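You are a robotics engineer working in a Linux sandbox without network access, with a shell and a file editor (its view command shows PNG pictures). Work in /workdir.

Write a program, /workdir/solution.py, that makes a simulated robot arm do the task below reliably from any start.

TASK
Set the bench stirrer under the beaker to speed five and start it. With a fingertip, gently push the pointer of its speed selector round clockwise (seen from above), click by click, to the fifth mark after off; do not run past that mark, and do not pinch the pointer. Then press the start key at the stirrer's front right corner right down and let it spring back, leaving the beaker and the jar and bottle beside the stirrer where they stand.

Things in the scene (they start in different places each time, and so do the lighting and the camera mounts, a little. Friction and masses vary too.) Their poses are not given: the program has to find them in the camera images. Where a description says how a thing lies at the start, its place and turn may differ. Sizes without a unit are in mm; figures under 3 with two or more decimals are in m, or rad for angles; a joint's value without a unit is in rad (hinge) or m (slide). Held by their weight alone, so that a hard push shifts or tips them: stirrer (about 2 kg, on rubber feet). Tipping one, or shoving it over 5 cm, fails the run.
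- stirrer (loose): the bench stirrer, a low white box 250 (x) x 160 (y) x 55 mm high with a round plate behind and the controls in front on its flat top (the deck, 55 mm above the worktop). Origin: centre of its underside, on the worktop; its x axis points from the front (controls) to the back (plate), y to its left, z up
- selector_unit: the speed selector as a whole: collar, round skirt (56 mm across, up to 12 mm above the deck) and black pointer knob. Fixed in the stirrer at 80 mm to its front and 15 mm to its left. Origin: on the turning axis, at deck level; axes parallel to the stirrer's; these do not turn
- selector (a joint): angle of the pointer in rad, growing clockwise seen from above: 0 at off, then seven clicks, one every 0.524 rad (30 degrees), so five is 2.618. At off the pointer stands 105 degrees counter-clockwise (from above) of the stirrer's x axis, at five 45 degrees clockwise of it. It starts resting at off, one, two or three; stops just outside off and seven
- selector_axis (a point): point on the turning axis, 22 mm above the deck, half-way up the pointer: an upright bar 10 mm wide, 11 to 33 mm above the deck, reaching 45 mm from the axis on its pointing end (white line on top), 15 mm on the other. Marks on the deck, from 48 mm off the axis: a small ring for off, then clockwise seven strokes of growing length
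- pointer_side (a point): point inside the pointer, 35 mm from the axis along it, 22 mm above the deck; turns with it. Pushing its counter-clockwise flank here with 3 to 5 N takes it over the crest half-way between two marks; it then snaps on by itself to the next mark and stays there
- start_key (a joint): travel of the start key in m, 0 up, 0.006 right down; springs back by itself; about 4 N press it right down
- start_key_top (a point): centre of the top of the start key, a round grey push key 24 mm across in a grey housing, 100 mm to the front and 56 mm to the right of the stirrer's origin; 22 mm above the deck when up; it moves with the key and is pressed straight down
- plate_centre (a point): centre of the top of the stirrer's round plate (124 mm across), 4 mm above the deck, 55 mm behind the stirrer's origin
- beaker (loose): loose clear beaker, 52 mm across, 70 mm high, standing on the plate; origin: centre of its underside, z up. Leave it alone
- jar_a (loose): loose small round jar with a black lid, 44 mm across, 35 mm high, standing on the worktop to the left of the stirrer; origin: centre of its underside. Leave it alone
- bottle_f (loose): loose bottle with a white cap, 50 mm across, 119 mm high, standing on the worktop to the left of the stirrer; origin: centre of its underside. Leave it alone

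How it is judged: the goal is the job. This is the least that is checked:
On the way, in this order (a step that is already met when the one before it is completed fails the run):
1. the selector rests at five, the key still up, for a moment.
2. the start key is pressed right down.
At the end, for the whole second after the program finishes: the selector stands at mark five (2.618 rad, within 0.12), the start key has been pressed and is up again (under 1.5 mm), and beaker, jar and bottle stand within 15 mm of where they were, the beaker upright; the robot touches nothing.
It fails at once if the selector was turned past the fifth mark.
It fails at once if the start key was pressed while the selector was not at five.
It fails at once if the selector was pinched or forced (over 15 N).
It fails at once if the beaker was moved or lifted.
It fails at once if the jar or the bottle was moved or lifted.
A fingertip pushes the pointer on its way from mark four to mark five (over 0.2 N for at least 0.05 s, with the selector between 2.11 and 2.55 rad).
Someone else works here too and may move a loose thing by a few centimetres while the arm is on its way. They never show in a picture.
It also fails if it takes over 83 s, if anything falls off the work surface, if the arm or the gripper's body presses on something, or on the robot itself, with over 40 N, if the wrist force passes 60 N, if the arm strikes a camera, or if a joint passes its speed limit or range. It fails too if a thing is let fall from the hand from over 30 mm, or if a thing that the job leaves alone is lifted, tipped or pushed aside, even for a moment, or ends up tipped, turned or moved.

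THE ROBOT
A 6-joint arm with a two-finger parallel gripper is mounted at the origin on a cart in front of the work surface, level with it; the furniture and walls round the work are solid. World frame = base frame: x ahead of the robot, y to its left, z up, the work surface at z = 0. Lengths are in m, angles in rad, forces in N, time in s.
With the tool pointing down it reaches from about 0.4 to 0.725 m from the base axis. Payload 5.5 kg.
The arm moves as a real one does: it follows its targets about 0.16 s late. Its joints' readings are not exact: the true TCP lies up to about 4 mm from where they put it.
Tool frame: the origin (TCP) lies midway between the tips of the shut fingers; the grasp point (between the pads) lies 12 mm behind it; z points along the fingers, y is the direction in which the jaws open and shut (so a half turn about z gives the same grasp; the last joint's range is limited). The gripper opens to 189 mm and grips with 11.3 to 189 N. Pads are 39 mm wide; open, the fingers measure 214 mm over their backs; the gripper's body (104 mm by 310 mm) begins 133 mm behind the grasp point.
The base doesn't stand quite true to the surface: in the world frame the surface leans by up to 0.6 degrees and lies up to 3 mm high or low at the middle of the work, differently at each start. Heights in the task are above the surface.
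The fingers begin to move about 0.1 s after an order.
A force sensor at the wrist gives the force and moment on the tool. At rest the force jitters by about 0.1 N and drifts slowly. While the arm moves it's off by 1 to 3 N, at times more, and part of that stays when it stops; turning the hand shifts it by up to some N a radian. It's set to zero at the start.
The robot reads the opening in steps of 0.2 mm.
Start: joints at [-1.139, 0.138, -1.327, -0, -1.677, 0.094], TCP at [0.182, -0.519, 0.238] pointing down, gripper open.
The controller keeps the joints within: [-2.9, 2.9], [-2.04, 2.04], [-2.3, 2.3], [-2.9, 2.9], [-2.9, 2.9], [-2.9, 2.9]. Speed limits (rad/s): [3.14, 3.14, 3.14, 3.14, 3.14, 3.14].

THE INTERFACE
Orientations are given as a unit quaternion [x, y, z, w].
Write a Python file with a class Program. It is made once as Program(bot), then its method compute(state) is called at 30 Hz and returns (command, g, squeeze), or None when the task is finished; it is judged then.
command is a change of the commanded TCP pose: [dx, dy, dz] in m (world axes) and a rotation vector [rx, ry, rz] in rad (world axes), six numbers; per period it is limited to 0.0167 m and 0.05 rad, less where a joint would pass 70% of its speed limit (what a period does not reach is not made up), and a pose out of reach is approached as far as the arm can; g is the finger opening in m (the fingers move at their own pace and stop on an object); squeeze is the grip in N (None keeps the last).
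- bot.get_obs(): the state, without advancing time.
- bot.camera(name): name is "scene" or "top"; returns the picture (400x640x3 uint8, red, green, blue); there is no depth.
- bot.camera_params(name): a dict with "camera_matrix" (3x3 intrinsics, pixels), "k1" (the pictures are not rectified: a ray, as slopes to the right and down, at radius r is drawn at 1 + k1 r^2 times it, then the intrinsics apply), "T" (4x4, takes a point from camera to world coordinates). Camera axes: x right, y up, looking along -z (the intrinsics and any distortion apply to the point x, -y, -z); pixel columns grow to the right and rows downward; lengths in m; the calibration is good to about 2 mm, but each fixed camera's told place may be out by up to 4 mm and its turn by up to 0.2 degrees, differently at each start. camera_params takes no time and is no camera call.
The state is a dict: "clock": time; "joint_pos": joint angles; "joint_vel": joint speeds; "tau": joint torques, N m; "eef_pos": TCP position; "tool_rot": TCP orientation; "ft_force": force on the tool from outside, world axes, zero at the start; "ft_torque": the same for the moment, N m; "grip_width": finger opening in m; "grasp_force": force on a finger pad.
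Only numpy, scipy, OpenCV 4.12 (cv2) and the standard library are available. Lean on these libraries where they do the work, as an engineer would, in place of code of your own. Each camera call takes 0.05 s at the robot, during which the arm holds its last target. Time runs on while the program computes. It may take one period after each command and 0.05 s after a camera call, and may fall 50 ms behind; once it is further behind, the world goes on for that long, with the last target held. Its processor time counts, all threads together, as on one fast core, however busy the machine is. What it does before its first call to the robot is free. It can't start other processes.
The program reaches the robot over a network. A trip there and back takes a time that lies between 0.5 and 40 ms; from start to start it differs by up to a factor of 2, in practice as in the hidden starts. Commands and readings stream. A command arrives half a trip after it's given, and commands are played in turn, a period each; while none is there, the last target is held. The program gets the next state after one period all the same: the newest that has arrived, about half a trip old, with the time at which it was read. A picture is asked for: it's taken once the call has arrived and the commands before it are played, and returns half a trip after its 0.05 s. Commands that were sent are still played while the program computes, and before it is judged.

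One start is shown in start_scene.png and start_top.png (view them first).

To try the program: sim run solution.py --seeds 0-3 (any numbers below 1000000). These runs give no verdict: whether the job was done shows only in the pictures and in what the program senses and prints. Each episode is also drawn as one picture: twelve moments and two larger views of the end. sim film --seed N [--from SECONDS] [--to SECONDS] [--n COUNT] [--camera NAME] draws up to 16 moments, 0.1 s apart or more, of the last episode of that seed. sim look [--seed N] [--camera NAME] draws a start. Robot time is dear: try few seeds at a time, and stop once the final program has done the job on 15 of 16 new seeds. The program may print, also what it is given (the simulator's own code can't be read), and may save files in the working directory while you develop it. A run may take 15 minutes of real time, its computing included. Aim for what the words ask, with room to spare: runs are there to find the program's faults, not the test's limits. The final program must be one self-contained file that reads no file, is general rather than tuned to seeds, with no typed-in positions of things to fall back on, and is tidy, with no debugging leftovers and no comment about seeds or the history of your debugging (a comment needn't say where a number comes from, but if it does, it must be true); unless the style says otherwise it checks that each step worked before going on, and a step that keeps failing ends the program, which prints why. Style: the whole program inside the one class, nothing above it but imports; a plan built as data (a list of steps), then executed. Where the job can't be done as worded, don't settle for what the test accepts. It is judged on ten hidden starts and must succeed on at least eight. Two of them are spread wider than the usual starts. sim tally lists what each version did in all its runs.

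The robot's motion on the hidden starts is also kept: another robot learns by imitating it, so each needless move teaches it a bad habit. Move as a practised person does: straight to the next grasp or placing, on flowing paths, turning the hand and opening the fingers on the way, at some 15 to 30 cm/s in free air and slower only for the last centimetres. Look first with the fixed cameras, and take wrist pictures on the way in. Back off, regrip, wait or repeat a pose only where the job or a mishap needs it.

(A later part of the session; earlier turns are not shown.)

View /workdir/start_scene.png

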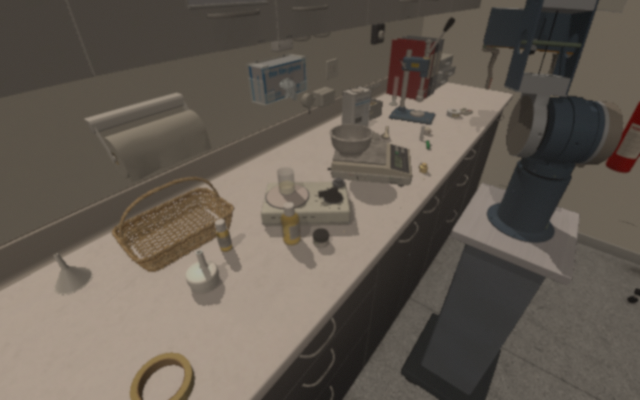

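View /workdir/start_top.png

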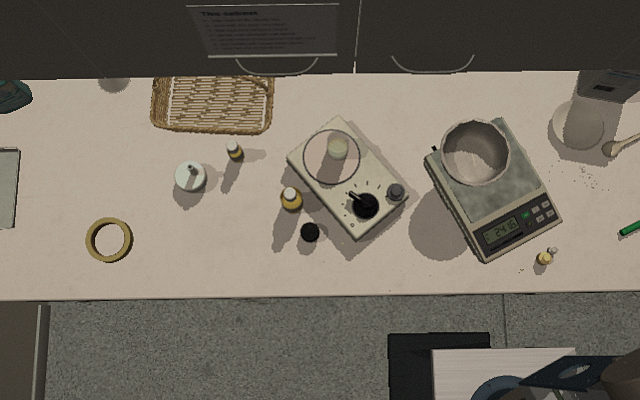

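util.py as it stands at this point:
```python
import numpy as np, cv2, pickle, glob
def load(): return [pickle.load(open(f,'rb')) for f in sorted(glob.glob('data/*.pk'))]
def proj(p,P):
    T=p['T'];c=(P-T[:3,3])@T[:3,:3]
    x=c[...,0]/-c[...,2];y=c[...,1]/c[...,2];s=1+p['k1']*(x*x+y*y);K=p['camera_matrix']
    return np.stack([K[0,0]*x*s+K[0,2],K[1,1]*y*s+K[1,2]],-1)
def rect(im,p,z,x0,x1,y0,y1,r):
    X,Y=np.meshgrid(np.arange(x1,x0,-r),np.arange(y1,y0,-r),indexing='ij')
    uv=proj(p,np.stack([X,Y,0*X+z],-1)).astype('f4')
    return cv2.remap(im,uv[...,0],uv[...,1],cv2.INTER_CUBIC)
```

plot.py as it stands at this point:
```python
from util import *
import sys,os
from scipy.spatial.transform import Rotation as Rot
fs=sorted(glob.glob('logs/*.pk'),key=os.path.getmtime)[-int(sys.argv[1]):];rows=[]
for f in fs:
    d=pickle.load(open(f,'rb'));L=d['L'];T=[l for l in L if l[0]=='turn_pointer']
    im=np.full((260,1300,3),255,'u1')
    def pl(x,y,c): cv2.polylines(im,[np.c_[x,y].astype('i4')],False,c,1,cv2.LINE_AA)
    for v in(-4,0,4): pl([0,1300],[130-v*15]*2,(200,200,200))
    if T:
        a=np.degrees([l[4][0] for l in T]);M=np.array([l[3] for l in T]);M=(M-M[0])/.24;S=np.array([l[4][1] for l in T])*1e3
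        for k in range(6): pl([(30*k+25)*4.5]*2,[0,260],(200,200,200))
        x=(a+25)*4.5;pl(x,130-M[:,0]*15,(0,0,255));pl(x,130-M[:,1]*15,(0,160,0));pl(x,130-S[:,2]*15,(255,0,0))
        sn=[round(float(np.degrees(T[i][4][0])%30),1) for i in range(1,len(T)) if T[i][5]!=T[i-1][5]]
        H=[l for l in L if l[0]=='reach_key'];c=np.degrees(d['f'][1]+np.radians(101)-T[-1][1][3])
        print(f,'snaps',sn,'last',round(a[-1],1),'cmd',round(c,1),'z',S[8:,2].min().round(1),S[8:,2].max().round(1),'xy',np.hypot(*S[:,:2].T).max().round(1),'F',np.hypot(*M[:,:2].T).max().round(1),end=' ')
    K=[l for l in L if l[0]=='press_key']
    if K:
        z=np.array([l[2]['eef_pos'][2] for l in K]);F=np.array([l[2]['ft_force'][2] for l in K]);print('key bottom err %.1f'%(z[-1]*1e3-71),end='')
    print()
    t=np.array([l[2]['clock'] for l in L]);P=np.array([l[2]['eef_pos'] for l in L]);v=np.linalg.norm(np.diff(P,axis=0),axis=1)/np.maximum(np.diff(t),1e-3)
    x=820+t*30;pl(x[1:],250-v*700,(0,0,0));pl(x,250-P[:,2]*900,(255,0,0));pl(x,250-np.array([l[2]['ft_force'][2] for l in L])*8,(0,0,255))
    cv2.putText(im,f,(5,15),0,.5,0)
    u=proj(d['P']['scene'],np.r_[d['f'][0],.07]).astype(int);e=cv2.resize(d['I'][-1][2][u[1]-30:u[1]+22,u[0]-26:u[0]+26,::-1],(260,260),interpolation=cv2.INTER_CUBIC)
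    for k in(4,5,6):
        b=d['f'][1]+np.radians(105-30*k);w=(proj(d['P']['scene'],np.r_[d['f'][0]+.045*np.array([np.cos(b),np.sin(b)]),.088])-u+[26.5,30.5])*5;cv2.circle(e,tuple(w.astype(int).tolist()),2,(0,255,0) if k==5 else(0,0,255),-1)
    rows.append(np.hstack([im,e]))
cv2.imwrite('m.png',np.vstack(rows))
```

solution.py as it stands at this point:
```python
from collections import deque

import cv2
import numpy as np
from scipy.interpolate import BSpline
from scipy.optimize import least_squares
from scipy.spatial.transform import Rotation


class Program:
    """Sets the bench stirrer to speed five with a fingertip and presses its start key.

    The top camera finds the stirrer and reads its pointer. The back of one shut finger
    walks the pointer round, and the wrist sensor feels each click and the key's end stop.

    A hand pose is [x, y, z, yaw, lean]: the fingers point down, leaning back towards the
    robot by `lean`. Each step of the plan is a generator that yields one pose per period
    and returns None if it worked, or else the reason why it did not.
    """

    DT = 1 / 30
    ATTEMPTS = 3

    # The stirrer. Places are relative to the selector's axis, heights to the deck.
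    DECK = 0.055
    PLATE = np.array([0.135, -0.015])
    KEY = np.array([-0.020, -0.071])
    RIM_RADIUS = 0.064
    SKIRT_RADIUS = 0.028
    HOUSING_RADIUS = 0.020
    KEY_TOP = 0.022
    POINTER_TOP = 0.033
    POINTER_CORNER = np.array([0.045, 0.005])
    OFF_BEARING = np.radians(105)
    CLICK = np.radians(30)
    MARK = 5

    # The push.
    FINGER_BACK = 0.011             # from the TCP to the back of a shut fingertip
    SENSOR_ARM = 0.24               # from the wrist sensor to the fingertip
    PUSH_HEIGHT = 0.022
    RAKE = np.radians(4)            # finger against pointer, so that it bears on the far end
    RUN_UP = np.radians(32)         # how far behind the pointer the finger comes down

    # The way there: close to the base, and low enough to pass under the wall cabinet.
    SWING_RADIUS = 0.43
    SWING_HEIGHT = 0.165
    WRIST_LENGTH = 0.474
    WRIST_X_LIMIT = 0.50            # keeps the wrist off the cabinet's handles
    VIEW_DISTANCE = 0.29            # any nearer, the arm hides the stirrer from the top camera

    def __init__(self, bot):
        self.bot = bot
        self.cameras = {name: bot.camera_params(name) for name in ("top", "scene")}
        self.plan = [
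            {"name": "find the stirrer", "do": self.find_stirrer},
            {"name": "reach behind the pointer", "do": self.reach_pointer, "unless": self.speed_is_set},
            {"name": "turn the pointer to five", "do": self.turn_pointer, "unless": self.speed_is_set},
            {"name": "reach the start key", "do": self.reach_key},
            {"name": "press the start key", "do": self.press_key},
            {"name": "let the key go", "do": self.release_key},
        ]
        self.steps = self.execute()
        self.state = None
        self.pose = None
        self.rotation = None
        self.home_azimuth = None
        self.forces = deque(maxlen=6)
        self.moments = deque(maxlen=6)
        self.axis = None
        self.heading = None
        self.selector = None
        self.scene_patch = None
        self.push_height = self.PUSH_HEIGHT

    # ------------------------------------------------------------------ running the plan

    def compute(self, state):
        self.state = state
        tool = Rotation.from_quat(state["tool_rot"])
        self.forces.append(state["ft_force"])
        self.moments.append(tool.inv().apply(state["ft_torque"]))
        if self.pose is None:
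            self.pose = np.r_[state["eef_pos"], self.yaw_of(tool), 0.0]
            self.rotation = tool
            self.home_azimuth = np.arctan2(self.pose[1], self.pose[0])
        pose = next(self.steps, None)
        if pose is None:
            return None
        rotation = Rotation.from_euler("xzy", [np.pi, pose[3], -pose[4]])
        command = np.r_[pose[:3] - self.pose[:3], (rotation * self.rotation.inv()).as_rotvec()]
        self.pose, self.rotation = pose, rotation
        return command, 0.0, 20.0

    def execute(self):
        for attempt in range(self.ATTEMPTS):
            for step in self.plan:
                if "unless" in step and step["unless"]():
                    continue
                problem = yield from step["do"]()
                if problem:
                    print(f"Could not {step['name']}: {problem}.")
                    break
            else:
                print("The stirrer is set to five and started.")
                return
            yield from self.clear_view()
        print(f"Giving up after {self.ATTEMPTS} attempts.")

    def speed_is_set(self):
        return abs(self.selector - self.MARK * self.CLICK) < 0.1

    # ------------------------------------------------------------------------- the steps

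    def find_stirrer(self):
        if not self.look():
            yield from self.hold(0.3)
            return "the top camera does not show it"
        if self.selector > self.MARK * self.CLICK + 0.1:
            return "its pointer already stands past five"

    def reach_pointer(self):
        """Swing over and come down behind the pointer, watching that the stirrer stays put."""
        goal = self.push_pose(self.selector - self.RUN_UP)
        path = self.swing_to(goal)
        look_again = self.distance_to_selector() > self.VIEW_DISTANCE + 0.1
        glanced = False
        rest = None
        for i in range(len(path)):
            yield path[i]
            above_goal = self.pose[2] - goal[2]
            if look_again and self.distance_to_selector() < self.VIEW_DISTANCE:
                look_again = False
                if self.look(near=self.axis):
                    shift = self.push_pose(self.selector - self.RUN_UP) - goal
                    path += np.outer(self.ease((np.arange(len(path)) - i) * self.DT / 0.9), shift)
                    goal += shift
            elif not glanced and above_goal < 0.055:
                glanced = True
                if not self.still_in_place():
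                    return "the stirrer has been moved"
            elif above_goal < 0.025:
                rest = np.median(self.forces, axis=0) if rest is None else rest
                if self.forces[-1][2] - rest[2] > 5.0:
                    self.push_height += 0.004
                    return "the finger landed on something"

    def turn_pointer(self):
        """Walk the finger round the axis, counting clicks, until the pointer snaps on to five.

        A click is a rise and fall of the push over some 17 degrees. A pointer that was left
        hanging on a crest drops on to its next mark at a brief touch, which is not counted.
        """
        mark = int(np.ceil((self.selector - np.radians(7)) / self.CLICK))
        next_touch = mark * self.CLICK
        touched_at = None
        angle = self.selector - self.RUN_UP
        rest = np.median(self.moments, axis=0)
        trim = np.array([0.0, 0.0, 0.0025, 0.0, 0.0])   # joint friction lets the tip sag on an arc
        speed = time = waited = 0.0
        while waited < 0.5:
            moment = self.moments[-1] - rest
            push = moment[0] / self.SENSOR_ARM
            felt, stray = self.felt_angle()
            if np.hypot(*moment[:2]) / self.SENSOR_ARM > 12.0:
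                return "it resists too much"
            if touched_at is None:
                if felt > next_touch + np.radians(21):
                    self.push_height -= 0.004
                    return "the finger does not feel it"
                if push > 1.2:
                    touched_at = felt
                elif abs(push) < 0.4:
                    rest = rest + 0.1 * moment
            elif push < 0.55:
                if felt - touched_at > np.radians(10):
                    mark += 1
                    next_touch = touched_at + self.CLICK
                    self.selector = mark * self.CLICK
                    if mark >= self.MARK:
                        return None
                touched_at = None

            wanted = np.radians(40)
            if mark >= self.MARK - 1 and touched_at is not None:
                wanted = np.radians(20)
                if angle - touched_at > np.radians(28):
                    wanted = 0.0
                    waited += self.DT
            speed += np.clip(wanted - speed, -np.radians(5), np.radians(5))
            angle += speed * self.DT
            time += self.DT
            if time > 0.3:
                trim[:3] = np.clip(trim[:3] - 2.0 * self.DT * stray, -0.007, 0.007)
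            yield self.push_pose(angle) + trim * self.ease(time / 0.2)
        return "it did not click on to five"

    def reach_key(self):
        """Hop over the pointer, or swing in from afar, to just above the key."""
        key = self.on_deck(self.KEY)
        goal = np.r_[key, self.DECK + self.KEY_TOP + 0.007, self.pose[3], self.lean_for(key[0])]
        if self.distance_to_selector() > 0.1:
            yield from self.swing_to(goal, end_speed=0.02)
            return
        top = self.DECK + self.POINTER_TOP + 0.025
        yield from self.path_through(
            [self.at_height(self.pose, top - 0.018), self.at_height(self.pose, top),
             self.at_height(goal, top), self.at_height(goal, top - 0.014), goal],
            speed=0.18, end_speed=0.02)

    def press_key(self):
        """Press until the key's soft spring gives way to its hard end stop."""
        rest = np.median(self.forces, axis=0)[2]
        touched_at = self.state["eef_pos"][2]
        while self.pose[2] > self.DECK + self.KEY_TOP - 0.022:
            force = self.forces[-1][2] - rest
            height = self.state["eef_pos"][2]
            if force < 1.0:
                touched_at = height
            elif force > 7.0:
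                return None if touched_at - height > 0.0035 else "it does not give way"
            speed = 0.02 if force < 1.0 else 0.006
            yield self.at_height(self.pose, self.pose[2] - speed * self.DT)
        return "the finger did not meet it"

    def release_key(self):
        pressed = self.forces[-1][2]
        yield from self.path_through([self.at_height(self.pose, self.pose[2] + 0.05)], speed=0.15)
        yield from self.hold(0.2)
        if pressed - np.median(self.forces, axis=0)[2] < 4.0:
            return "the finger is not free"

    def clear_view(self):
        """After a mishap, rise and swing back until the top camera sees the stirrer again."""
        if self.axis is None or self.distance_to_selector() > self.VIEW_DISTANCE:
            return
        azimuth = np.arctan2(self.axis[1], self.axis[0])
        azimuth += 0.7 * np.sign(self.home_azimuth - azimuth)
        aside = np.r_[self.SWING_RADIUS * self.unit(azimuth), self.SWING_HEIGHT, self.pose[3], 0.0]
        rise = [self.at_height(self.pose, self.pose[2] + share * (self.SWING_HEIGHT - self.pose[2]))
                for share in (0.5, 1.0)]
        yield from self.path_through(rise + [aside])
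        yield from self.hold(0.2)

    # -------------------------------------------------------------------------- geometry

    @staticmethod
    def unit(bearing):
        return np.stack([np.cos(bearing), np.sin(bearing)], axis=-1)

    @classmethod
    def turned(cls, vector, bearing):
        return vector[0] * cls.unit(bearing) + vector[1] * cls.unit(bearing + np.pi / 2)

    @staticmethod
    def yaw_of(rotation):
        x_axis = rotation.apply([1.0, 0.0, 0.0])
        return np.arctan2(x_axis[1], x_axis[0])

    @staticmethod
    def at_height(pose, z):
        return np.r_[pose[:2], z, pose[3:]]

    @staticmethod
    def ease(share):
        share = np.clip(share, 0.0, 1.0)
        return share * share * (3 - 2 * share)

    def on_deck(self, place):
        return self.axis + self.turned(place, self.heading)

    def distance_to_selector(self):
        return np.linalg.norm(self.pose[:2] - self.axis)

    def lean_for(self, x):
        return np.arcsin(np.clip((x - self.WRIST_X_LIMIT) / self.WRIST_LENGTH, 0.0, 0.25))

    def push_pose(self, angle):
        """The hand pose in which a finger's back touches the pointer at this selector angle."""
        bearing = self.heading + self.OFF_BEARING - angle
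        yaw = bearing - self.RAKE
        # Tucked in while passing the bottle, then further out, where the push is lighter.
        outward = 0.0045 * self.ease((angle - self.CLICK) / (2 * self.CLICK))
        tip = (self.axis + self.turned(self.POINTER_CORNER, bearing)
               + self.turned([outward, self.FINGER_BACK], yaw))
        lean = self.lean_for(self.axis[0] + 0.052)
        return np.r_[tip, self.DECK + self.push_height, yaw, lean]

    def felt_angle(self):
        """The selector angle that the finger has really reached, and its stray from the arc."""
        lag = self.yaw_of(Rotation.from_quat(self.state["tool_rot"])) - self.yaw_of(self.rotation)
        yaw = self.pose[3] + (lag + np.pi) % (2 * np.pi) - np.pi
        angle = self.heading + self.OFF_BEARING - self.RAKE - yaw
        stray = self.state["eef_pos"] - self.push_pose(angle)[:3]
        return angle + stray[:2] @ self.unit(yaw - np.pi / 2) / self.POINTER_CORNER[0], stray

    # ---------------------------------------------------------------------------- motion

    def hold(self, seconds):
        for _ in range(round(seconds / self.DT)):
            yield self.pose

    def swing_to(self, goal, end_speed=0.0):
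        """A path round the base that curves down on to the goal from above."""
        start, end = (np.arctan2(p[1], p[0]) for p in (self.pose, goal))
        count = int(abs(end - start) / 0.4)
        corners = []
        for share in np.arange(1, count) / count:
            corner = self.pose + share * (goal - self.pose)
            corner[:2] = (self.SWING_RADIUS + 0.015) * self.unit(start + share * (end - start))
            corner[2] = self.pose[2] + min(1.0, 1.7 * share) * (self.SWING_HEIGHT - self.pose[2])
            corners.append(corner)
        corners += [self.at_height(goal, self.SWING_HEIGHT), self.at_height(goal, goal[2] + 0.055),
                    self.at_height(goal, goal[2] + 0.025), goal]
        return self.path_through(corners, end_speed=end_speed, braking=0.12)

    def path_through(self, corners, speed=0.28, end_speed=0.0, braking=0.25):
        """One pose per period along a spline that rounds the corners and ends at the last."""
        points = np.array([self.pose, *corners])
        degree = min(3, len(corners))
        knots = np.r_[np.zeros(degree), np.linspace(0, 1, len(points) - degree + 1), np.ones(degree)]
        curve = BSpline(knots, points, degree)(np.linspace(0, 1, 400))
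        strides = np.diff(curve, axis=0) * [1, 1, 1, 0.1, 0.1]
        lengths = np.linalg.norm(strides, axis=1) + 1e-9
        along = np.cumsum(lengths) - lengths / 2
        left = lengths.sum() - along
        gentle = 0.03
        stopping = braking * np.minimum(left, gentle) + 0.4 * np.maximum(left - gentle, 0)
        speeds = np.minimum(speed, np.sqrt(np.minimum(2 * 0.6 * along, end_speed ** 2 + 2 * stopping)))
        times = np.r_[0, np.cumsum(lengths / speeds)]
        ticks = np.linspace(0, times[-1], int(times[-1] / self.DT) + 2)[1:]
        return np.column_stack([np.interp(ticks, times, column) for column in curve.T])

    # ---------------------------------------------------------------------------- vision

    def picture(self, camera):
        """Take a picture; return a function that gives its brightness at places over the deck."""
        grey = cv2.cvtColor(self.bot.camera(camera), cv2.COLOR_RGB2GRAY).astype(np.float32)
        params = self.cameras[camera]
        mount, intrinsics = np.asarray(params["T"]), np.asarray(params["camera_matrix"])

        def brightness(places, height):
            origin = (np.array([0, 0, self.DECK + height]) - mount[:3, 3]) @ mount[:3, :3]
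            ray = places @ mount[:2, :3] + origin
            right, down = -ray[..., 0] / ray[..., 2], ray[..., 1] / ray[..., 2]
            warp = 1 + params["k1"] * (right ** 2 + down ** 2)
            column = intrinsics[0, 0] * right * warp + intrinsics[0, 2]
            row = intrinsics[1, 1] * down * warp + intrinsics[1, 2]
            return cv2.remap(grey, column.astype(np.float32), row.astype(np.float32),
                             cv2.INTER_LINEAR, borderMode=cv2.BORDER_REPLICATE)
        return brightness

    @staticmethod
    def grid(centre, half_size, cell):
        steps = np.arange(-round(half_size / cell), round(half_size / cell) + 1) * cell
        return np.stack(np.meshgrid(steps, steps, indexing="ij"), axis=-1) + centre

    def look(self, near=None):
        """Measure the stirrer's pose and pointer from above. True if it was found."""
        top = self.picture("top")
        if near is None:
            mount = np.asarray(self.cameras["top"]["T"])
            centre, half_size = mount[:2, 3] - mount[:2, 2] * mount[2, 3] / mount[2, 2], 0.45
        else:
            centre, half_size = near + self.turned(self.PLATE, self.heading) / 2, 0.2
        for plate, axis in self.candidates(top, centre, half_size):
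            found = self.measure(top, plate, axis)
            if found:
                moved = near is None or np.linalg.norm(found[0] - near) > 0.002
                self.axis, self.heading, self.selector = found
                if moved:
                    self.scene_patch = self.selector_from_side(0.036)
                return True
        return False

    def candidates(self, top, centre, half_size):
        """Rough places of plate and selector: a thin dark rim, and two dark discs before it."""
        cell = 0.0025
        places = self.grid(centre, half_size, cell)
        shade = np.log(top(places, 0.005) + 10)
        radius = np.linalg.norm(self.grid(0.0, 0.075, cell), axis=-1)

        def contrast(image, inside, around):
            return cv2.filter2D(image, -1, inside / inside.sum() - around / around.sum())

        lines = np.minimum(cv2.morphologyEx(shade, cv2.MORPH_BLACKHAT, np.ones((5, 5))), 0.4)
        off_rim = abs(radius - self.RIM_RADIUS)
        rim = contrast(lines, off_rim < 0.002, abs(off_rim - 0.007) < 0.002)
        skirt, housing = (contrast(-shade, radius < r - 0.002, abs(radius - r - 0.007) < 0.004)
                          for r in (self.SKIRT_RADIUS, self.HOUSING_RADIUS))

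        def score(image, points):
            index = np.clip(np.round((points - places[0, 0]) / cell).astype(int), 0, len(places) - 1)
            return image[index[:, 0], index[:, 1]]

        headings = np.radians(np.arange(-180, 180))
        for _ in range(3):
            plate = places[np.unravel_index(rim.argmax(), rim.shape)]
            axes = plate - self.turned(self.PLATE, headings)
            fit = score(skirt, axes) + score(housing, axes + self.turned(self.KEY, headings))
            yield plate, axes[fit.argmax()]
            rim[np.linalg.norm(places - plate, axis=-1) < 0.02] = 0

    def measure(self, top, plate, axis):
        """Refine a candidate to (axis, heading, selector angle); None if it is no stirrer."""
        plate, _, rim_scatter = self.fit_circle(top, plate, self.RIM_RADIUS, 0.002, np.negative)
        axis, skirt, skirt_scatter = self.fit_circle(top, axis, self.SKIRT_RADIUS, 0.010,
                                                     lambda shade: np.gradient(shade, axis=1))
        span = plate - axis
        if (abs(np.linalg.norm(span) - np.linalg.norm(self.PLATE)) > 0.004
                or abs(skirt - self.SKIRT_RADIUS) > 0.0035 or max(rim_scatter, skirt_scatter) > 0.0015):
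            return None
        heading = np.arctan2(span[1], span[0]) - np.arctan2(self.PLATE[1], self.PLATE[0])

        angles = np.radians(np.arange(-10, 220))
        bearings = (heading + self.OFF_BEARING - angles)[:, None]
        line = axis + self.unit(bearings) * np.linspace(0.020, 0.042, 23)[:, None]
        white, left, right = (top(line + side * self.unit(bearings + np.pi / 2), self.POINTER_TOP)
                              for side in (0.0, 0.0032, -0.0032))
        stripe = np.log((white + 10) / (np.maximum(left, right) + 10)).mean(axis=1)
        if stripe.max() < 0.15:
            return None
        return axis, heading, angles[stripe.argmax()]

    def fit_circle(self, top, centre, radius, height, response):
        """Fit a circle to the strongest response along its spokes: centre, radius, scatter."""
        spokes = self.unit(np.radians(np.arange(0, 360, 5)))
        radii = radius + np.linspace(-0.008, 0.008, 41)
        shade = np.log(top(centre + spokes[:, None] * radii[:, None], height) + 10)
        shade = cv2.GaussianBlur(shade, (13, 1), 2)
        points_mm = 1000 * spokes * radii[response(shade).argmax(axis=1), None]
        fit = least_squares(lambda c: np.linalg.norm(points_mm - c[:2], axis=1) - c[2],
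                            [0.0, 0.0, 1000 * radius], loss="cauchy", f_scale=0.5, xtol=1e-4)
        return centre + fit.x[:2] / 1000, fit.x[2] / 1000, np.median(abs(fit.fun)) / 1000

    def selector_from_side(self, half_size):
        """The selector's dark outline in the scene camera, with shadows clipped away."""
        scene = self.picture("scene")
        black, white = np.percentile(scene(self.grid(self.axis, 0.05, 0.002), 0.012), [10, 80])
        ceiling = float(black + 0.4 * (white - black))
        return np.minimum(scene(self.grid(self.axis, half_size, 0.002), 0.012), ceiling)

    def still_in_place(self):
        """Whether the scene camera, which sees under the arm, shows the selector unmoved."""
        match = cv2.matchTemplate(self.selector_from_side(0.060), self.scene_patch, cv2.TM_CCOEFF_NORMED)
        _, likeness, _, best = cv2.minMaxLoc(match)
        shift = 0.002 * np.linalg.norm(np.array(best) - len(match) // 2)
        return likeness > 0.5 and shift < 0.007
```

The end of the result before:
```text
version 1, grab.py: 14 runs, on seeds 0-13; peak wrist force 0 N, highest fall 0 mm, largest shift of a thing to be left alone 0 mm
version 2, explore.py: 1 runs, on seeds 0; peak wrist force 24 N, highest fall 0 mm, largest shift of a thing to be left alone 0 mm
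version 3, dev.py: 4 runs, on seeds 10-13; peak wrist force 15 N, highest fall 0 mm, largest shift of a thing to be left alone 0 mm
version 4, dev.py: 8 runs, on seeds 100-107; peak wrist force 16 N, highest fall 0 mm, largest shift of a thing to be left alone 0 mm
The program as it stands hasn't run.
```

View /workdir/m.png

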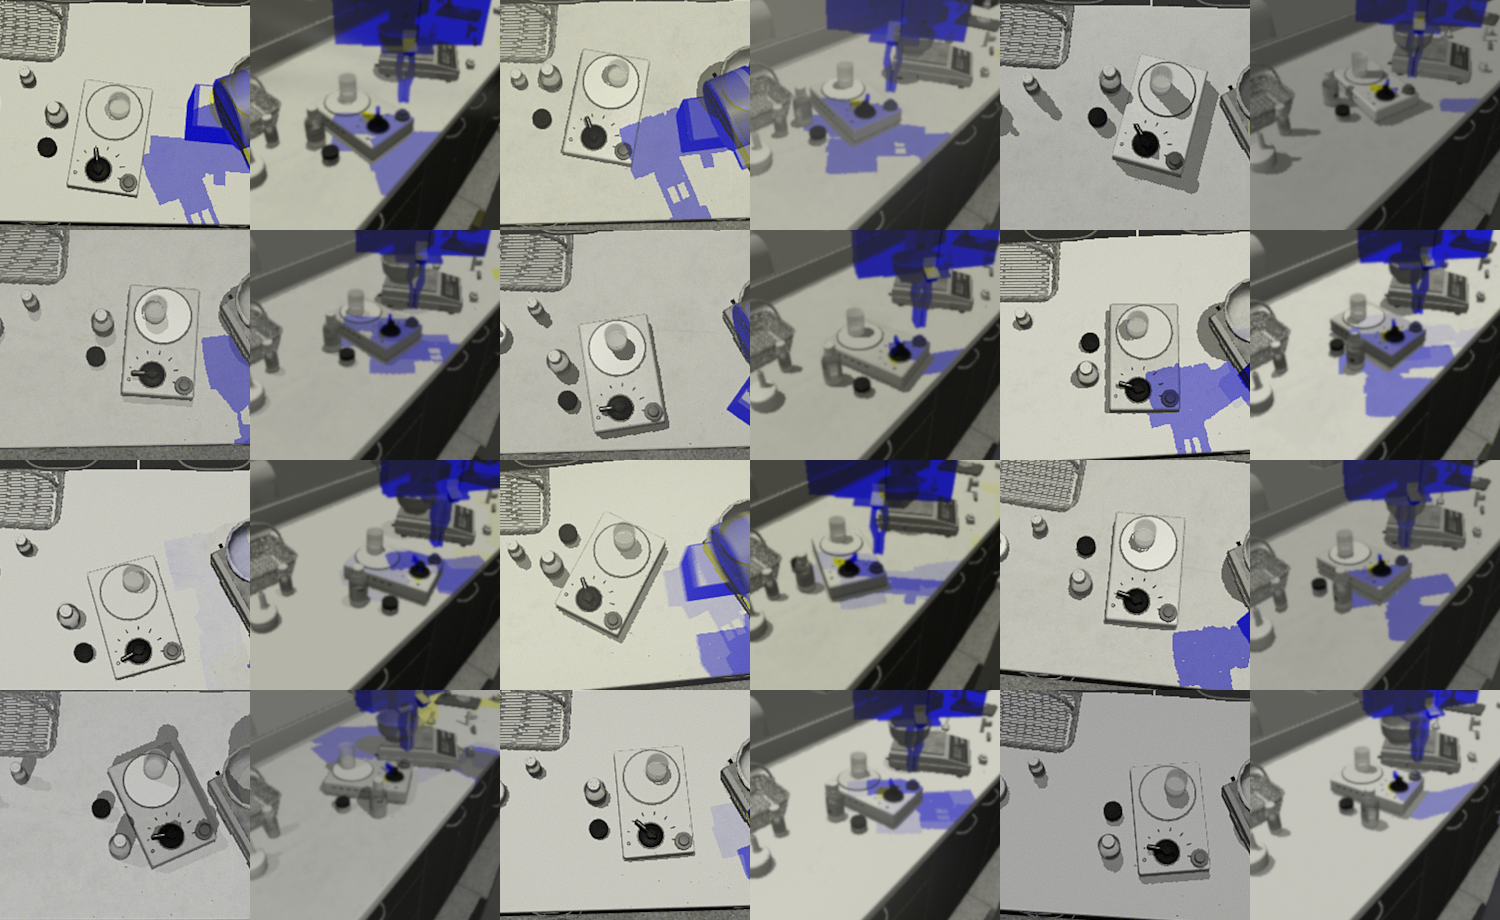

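```bash
cd /workdir; cat > faulttail.py <<'E'

_Dev=Program
class Program(_Dev):
    n=0;mode=None;done=False
    def look(s,near=None):
        r=super().look(near);s.n+=1
        if s.n==1:
            known=np.array([[.4565,.4252],[.4542,.3337],[.3833,.4274],[.4237,.3235]])
            s.mode=int(np.linalg.norm(known-s.axis,axis=1).argmin());print('  mode',s.mode)
            if s.mode==0: s.axis=s.axis+[-.025,-.03];s.heading+=.15;s.WRIST_X_LIMIT=.45
            if s.mode==2: s.push_height=.045
        if s.n==2 and s.mode==1: s.axis=s.axis+[.015,.015]
        if s.n==3 and s.mode==2: s.push_height=.022
        return r
    def press_key(s):
        if s.mode==3 and not s.done:
            s.done=True;return 'injected'
        return (yield from super().press_key())
E
cat solution.py devtail.py faulttail.py > fault.py; sim run fault.py --seeds 10-13 | grep -v -e '^     [a-z_]* t=' -e printed; sed -i 's/a=np.degrees(\[l\[4\]\[0\] for l in T\]);M=np/a=np.degrees([l[4][0] for l in T]);M=np/' plot.py; python3 plot.py 4
```

View /workdir/m.png

```text
seed 10: ran (16.53 s, 0.15 s of it while the program computed)
  peaks (forces smoothed over 0.04 s; joint_speed as a share of its limit): {'wrist_N': 13.19, 'joint_speed': 0.22}
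      look True t=0.00 [0.4565 0.4252] [-11.4  75. ]
      mode 0
      look True t=2.95 [0.4564 0.4256] [-11.6  75. ]
      scene 0.99 (12, 12) [0.469 0.449 0.151]
    Could not turn the pointer to five: the finger does not feel it.
      look True t=10.68 [0.4565 0.4255] [-11.6 149. ]
    The stirrer is set to five and started.
seed 11: ran (17.17 s, 0.17 s of it while the program computed)
  peaks (forces smoothed over 0.04 s; joint_speed as a share of its limit): {'wrist_N': 15.25, 'joint_speed': 0.21}
      look True t=0.00 [0.4542 0.3337] [-14.2  61. ]
      mode 1
      look True t=2.75 [0.4544 0.3338] [-14.2  61. ]
      scene 0.99 (4, 5) [0.471 0.375 0.151]
    Could not reach behind the pointer: the stirrer has been moved.
      look True t=6.65 [0.4544 0.3338] [-14.2  61. ]
      scene 1.00 (12, 12) [0.453 0.358 0.146]
    The stirrer is set to five and started.
seed 12: ran (19.26 s, 0.17 s of it while the program computed)
  peaks (forces smoothed over 0.04 s; joint_speed as a share of its limit): {'wrist_N': 14.54, 'joint_speed': 0.21}
      look True t=0.00 [0.3833 0.4274] [-7.7 90. ]
      mode 2
      look True t=3.09 [0.3833 0.4273] [-7.7 90. ]
      scene 0.98 (13, 12) [0.409 0.436 0.162]
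    Could not turn the pointer to five: the finger does not feel it.
      look True t=9.22 [0.3833 0.4274] [-7.7 90. ]
      scene 0.98 (13, 12) [0.409 0.446 0.146]
    The stirrer is set to five and started.
seed 13: ran (18.37 s, 0.09 s of it while the program computed)
  peaks (forces smoothed over 0.04 s; joint_speed as a share of its limit): {'wrist_N': 15.01, 'joint_speed': 0.22}
      look True t=0.00 [0.4237 0.3235] [-5.6 12. ]
      mode 3
      look True t=2.74 [0.4237 0.3234] [-5.6 12. ]
      scene 0.97 (13, 12) [0.388 0.333 0.151]
    Could not press the start key: injected.
      look True t=12.71 [0.4237 0.3232] [ -5.5 149. ]
    The stirrer is set to five and started.
seed 10 drawn, picture: /workdir/pics/film_31_10.png
seed 11 drawn, picture: /workdir/pics/film_31_11.png
seed 12 drawn, picture: /workdir/pics/film_31_12.png
seed 13 drawn, picture: /workdir/pics/film_31_13.png
4 run
logs/0.4565_0.4255.pk snaps [17.7] last 435.6 cmd 153.0 z -2.0 96.7 xy 373.3 F 4.1 key bottom err 1.3
logs/0.4237_0.3232.pk snaps [16.7, 18.7, 21.4] last 138.9 cmd 143.1 z -1.8 1.9 xy 3.8 F 4.5 key bottom err -0.3
logs/0.3833_0.4274.pk snaps [22.9] last 137.6 cmd 141.7 z -2.1 72.9 xy 363.0 F 5.8 key bottom err 0.0
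logs/0.4544_0.3338.pk snaps [19.9, 15.7] last 128.4 cmd 132.7 z -1.9 1.8 xy 3.6 F 6.0 key bottom err -3.2
```

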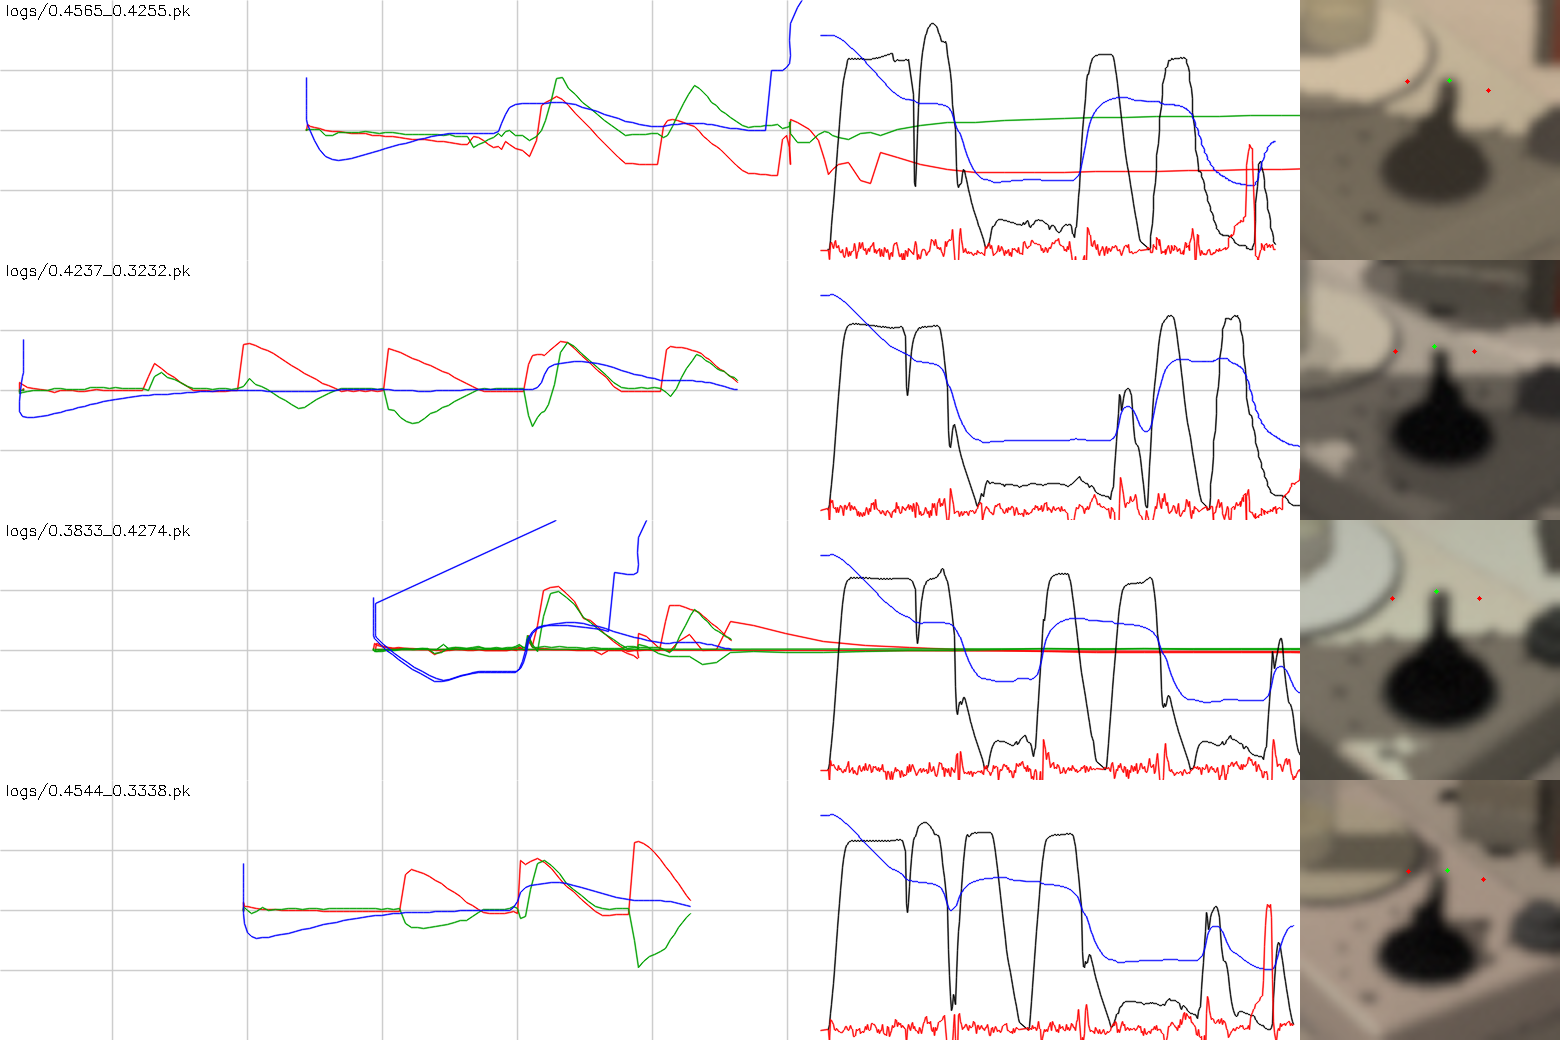

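```bash
cd /workdir; python3 - <<'E'
s=open('solution.py').read()
s=s.replace("""        self.moments.append(tool.inv().apply(state["ft_torque"]))
""","""        self.moments.append(state["ft_torque"])
""")
s=s.replace("""            push = moment[0] / self.SENSOR_ARM
            felt, stray = self.felt_angle()
""","""            push = Rotation.from_quat(self.state["tool_rot"]).inv().apply(moment)[0] / self.SENSOR_ARM
            felt, stray = self.felt_angle()
""")
s=s.replace("elif abs(push) < 0.4:","elif push < 0.4:")
s=s.replace("""            if mark >= self.MARK - 1 and touched_at is not None:
                wanted = np.radians(20)
                if angle - touched_at > np.radians(28):
""","""            if mark == self.MARK - 1 and (touched_at is not None or felt > next_touch):
                wanted = np.radians(20)
                if touched_at is not None and angle - touched_at > np.radians(28):
""")
open('solution.py','w').write(s)
s=open('plot.py').read()
s=s.replace("M=(M-M[0])/.24","M=Rot.from_quat([l[2]['tool_rot'] for l in T]).inv().apply(np.array([l[2]['ft_torque'] for l in T])-T[0][2]['ft_torque'])/.24")
open('plot.py','w').write(s)
E
python3 plot.py 7 >/dev/null
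```

View /workdir/m.png

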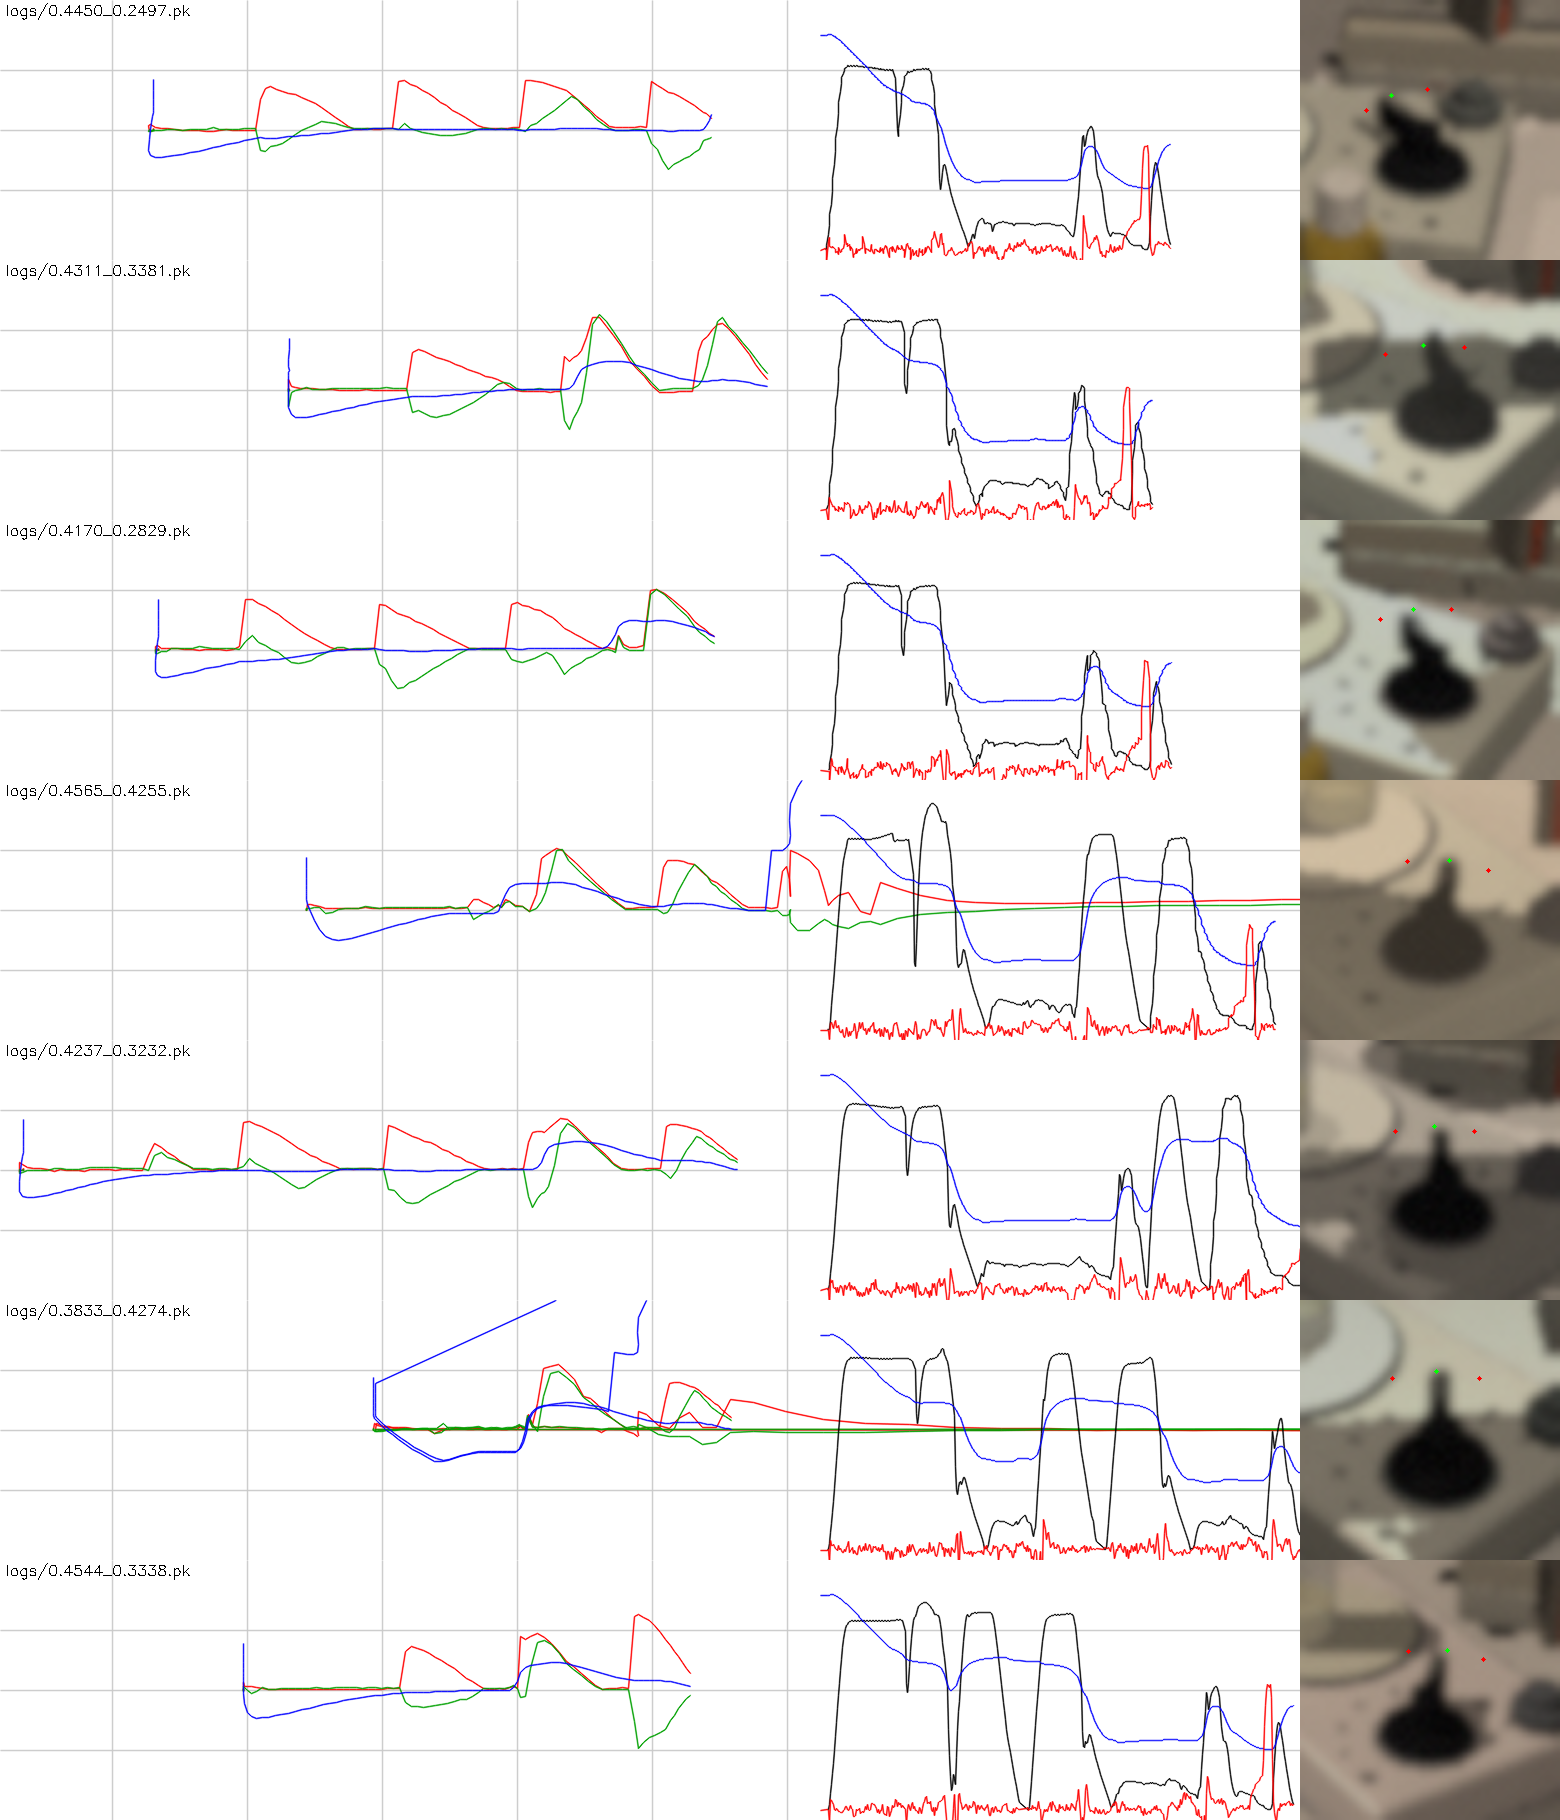

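```bash
cd /workdir; python3 - <<'E'
s=open('solution.py').read()
s=s.replace("""                glanced = True
""","""                glanced = True
                if self.state["grip_width"] > 0.003:
                    return "the fingers have not shut"
""")
open('solution.py','w').write(s)
from util import *
import os,solution
from scipy.spatial.transform import Rotation as Rot
Pr=solution.Program
for f in sorted(glob.glob('logs/*.pk'),key=os.path.getmtime):
    d=pickle.load(open(f,'rb'));L=d['L'];i=max(k for k,l in enumerate(L) if l[0]=='turn_pointer')
    if L[i][1][2]>.1: continue
    st=L[i][2];y=Pr.yaw_of(Rot.from_quat(st['tool_rot']));o=[]
    for l in L[i:i+25]:
        if l[2]['eef_pos'][2]>.055+.038: break
        o.append(np.degrees((l[2]['eef_pos']-st['eef_pos'])[:2]@Pr.unit(y-np.pi/2)/.045))
    print(f,'advance after the snap while low: max %.1f deg, last %.1f'%(max(o),o[-1]))
E
cat > leantail.py <<'E'

Program.WRIST_X_LIMIT=.43
E
cat solution.py devtail.py leantail.py > fault.py; sim run fault.py --seeds 108,114 | grep -v -e '^     [a-z_]* t=' -e printed; python3 plot.py 2
```

View /workdir/m.png

```text
logs/0.3833_0.4273.pk advance after the snap while low: max 11.1 deg, last 11.1
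logs/0.4546_0.3340.pk advance after the snap while low: max 13.3 deg, last 13.3
logs/0.4237_0.3234.pk advance after the snap while low: max 11.4 deg, last 11.4
logs/0.3650_0.4087.pk advance after the snap while low: max 11.6 deg, last 11.6
logs/0.4133_0.3411.pk advance after the snap while low: max 12.8 deg, last 12.8
logs/0.3527_0.3391.pk advance after the snap while low: max 14.9 deg, last 14.9
logs/0.4641_0.4318.pk advance after the snap while low: max 13.6 deg, last 13.6
logs/0.4370_0.3587.pk advance after the snap while low: max 12.5 deg, last 12.5
logs/0.4450_0.2497.pk advance after the snap while low: max 14.3 deg, last 14.3
logs/0.4311_0.3381.pk advance after the snap while low: max 12.7 deg, last 12.7
logs/0.4170_0.2829.pk advance after the snap while low: max 12.2 deg, last 12.2
logs/0.4237_0.3232.pk advance after the snap while low: max 11.5 deg, last 11.5
logs/0.3833_0.4274.pk advance after the snap while low: max 11.1 deg, last 11.1
logs/0.4544_0.3338.pk advance after the snap while low: max 11.9 deg, last 11.9
seed 108: ran (13.76 s, 0.11 s of it while the program computed)
  peaks (forces smoothed over 0.04 s; joint_speed as a share of its limit): {'wrist_N': 13.12, 'joint_speed': 0.24}
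      look True t=0.00 [0.4951 0.407 ] [-18.8  31. ]
      look True t=3.08 [0.4952 0.407 ] [-18.8  31. ]
      scene 0.98 (11, 12) [0.474 0.428 0.15 ]
    The stirrer is set to five and started.
seed 114: ran (14.27 s, 0.09 s of it while the program computed)
  peaks (forces smoothed over 0.04 s; joint_speed as a share of its limit): {'wrist_N': 14.35, 'joint_speed': 0.22}
      look True t=0.00 [0.4628 0.341 ] [-5.5  2. ]
      look True t=2.85 [0.4629 0.3408] [-5.4  3. ]
      scene 0.98 (12, 12) [0.418 0.345 0.15 ]
    The stirrer is set to five and started.
seed 108 drawn, picture: /workdir/pics/film_33_108.png
seed 114 drawn, picture: /workdir/pics/film_33_114.png
2 run
logs/0.4952_0.4070.pk snaps [18.2, 16.6, 15.2] last 129.6 cmd 134.0 z -2.1 2.1 xy 3.8 F 5.1 key bottom err 1.8
logs/0.4629_0.3408.pk snaps [28.3, 25.6, 21.5, 15.0] last 126.3 cmd 132.0 z -2.2 2.1 xy 4.2 F 6.2 key bottom err -1.8
```

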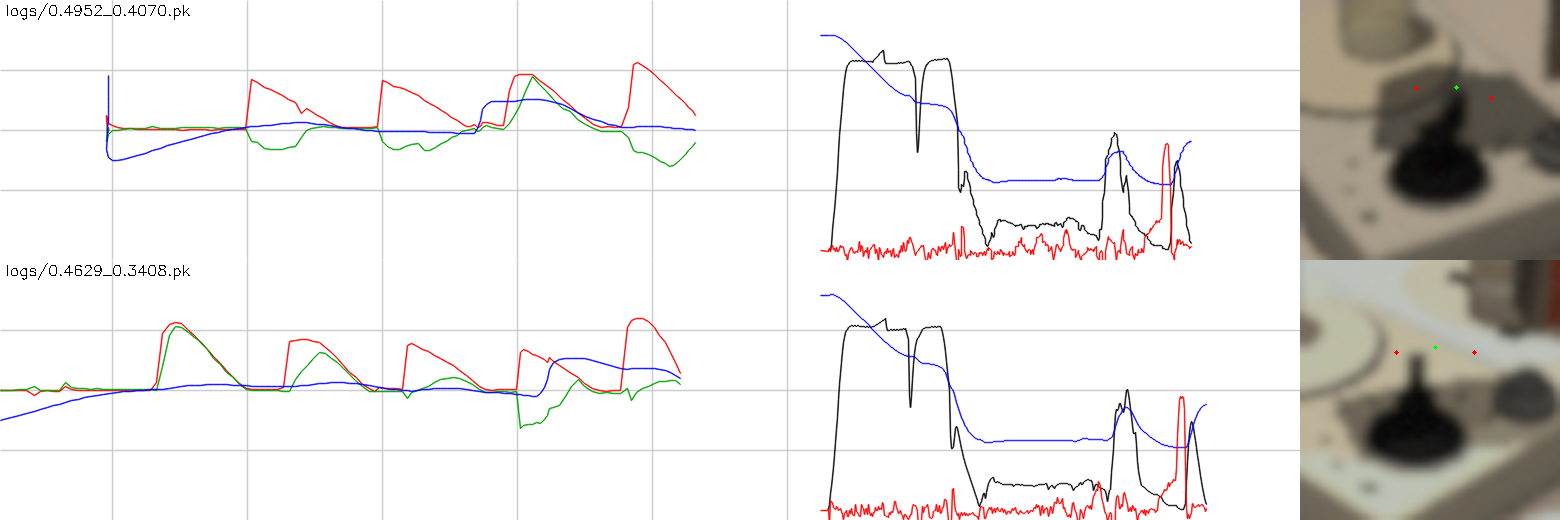

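```bash
cd /workdir; cat > lift.py <<'E'
from util import *
import os,solution,sys
from scipy.spatial.transform import Rotation as Rot
Pr=solution.Program
for f in sorted(glob.glob('logs/*.pk'),key=os.path.getmtime)[-int(sys.argv[1]):]:
    d=pickle.load(open(f,'rb'));L=d['L'];i=max(k for k,l in enumerate(L) if l[0]=='turn_pointer')
    if L[i][1][2]>.1: continue
    st=L[i][2];y=Pr.yaw_of(Rot.from_quat(st['tool_rot']));o=[]
    for l in L[i:i+25]:
        s=l[2]
        if s['eef_pos'][2]>.055+.045: break
        o.append('%.0f/%.0f/%.1f'%(s['eef_pos'][2]*1e3-55,np.degrees((s['eef_pos']-st['eef_pos'])[:2]@Pr.unit(y-np.pi/2)/.045),(s['ft_torque']-st['ft_torque'])[:2]@Pr.unit(y)/.24+.55))
    print(' '.join(o))
E
python3 lift.py 18
```

```text
22/0/0.6 22/1/0.3 22/2/0.0 22/3/-0.3 22/3/-0.6 22/4/-0.7 23/3/-0.2 24/3/0.3 25/3/0.9 26/5/0.5 28/8/-0.7 31/9/-0.1 35/11/0.6 39/13/-0.5 45/14/1.7
22/0/0.6 22/1/0.3 22/3/-0.0 22/4/-0.3 22/5/-0.7 22/5/-0.7 23/5/-0.9 24/5/-0.4 25/5/0.8 26/7/0.4 28/10/-0.5 31/11/-0.5 34/13/0.5 39/15/-0.7 44/16/1.1
22/0/0.6 22/1/0.3 22/2/0.1 22/3/-0.1 22/3/-0.2 22/3/-0.5 23/3/0.3 24/3/0.8 25/3/1.1 26/5/0.6 28/8/-0.6 31/10/0.0 34/11/0.7 39/13/-0.9 44/15/0.1
22/0/0.6 22/1/0.3 22/2/0.1 22/3/-0.2 22/3/-0.5 22/4/-0.6 23/4/-0.2 24/3/0.3 25/4/0.9 26/6/0.5 28/8/-0.7 30/10/-0.2 34/12/0.5 38/14/-1.1 44/15/-0.1
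22/0/0.6 22/1/0.3 22/2/0.0 22/3/-0.3 22/4/-0.7 22/4/-0.7 23/4/-0.3 24/4/0.5 25/5/0.8 26/7/0.4 28/9/-0.8 31/11/-0.2 35/13/0.5 39/15/-0.7 44/16/1.6
22/0/0.6 22/1/0.0 22/3/-0.4 22/4/-0.7 22/5/-1.0 22/5/-1.0 23/5/-1.0 24/5/-0.7 24/5/0.5 26/7/0.1 27/10/-1.0 30/12/-0.7 33/13/0.0 37/15/0.5 42/17/-0.8
22/0/0.6 22/1/0.2 22/2/-0.0 22/3/-0.3 22/4/-0.7 22/5/-1.2 23/5/-1.4 24/4/-0.8 25/4/0.3 26/6/0.2 28/8/-0.9 30/10/-1.0 33/12/-0.3 37/14/0.0 42/15/-1.2
22/0/0.6 22/1/0.2 22/2/0.2 22/4/-0.2 22/4/-0.4 22/5/-0.5 23/5/-0.4 24/5/-0.0 25/5/1.1 26/7/0.7 28/9/-0.2 30/11/5.3 34/13/1.3 38/15/-0.6 44/16/1.3
23/0/0.6 23/1/0.5 24/1/0.5 24/2/0.4 24/3/0.2 24/3/0.2 25/4/0.4 26/5/0.3 27/7/0.2 28/9/0.2 30/11/-0.2 33/12/0.4 36/14/1.0 40/17/0.2
22/0/0.6 22/1/0.2 22/2/-0.2 22/3/-0.5 22/4/-0.8 22/5/-0.8 23/4/-0.5 24/4/0.2 25/5/0.8 26/7/0.4 28/9/-0.8 31/11/-0.2 34/13/1.1 39/15/-0.8 44/16/1.0
23/0/0.6 23/1/0.3 23/2/0.2 23/3/-0.0 23/4/-0.4 23/4/-0.6 23/4/0.1 24/4/0.4 25/5/0.7 26/7/0.4 28/9/-0.7 31/11/-0.1 34/12/0.5 38/14/-0.4 43/16/-0.6
22/0/0.6 22/1/0.4 22/2/0.2 22/2/-0.0 22/3/-0.4 22/3/-0.5 23/3/0.3 24/3/0.9 25/3/1.0 26/6/0.6 28/8/-0.6 31/10/0.0 35/11/0.7 39/13/-0.8 44/15/1.1
22/0/0.6 22/1/0.4 22/2/0.2 22/2/-0.0 22/3/-0.5 22/3/-0.6 23/3/0.0 24/3/0.6 25/3/1.0 26/5/0.6 28/7/-0.5 31/9/0.0 35/11/0.7 39/13/-0.4 45/14/1.5
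22/0/0.6 22/1/0.1 22/2/-0.2 22/3/-0.5 22/3/-0.7 22/4/-0.8 23/4/-0.1 24/3/0.2 25/4/0.7 26/6/0.3 28/8/-0.9 31/10/-0.6 35/12/0.5 39/14/-0.8 45/15/1.1
22/0/0.6 22/1/0.3 22/2/0.1 22/2/-0.2 22/3/-0.4 22/4/-0.7 23/4/-0.8 24/3/-0.4 25/4/0.9 25/5/0.7 27/8/-0.8 29/10/-1.0 32/12/-0.2 36/13/0.6 40/15/2.1 44/19/1.0
23/0/0.6 23/1/-0.2 22/2/-0.7 22/3/-0.9 22/4/-0.9 22/5/-1.2 23/5/-0.8 24/4/-0.4 25/5/0.5 26/7/0.2 27/9/4.4 30/10/4.5 33/12/5.0 38/14/0.7 42/17/0.2 45/21/0.3
```

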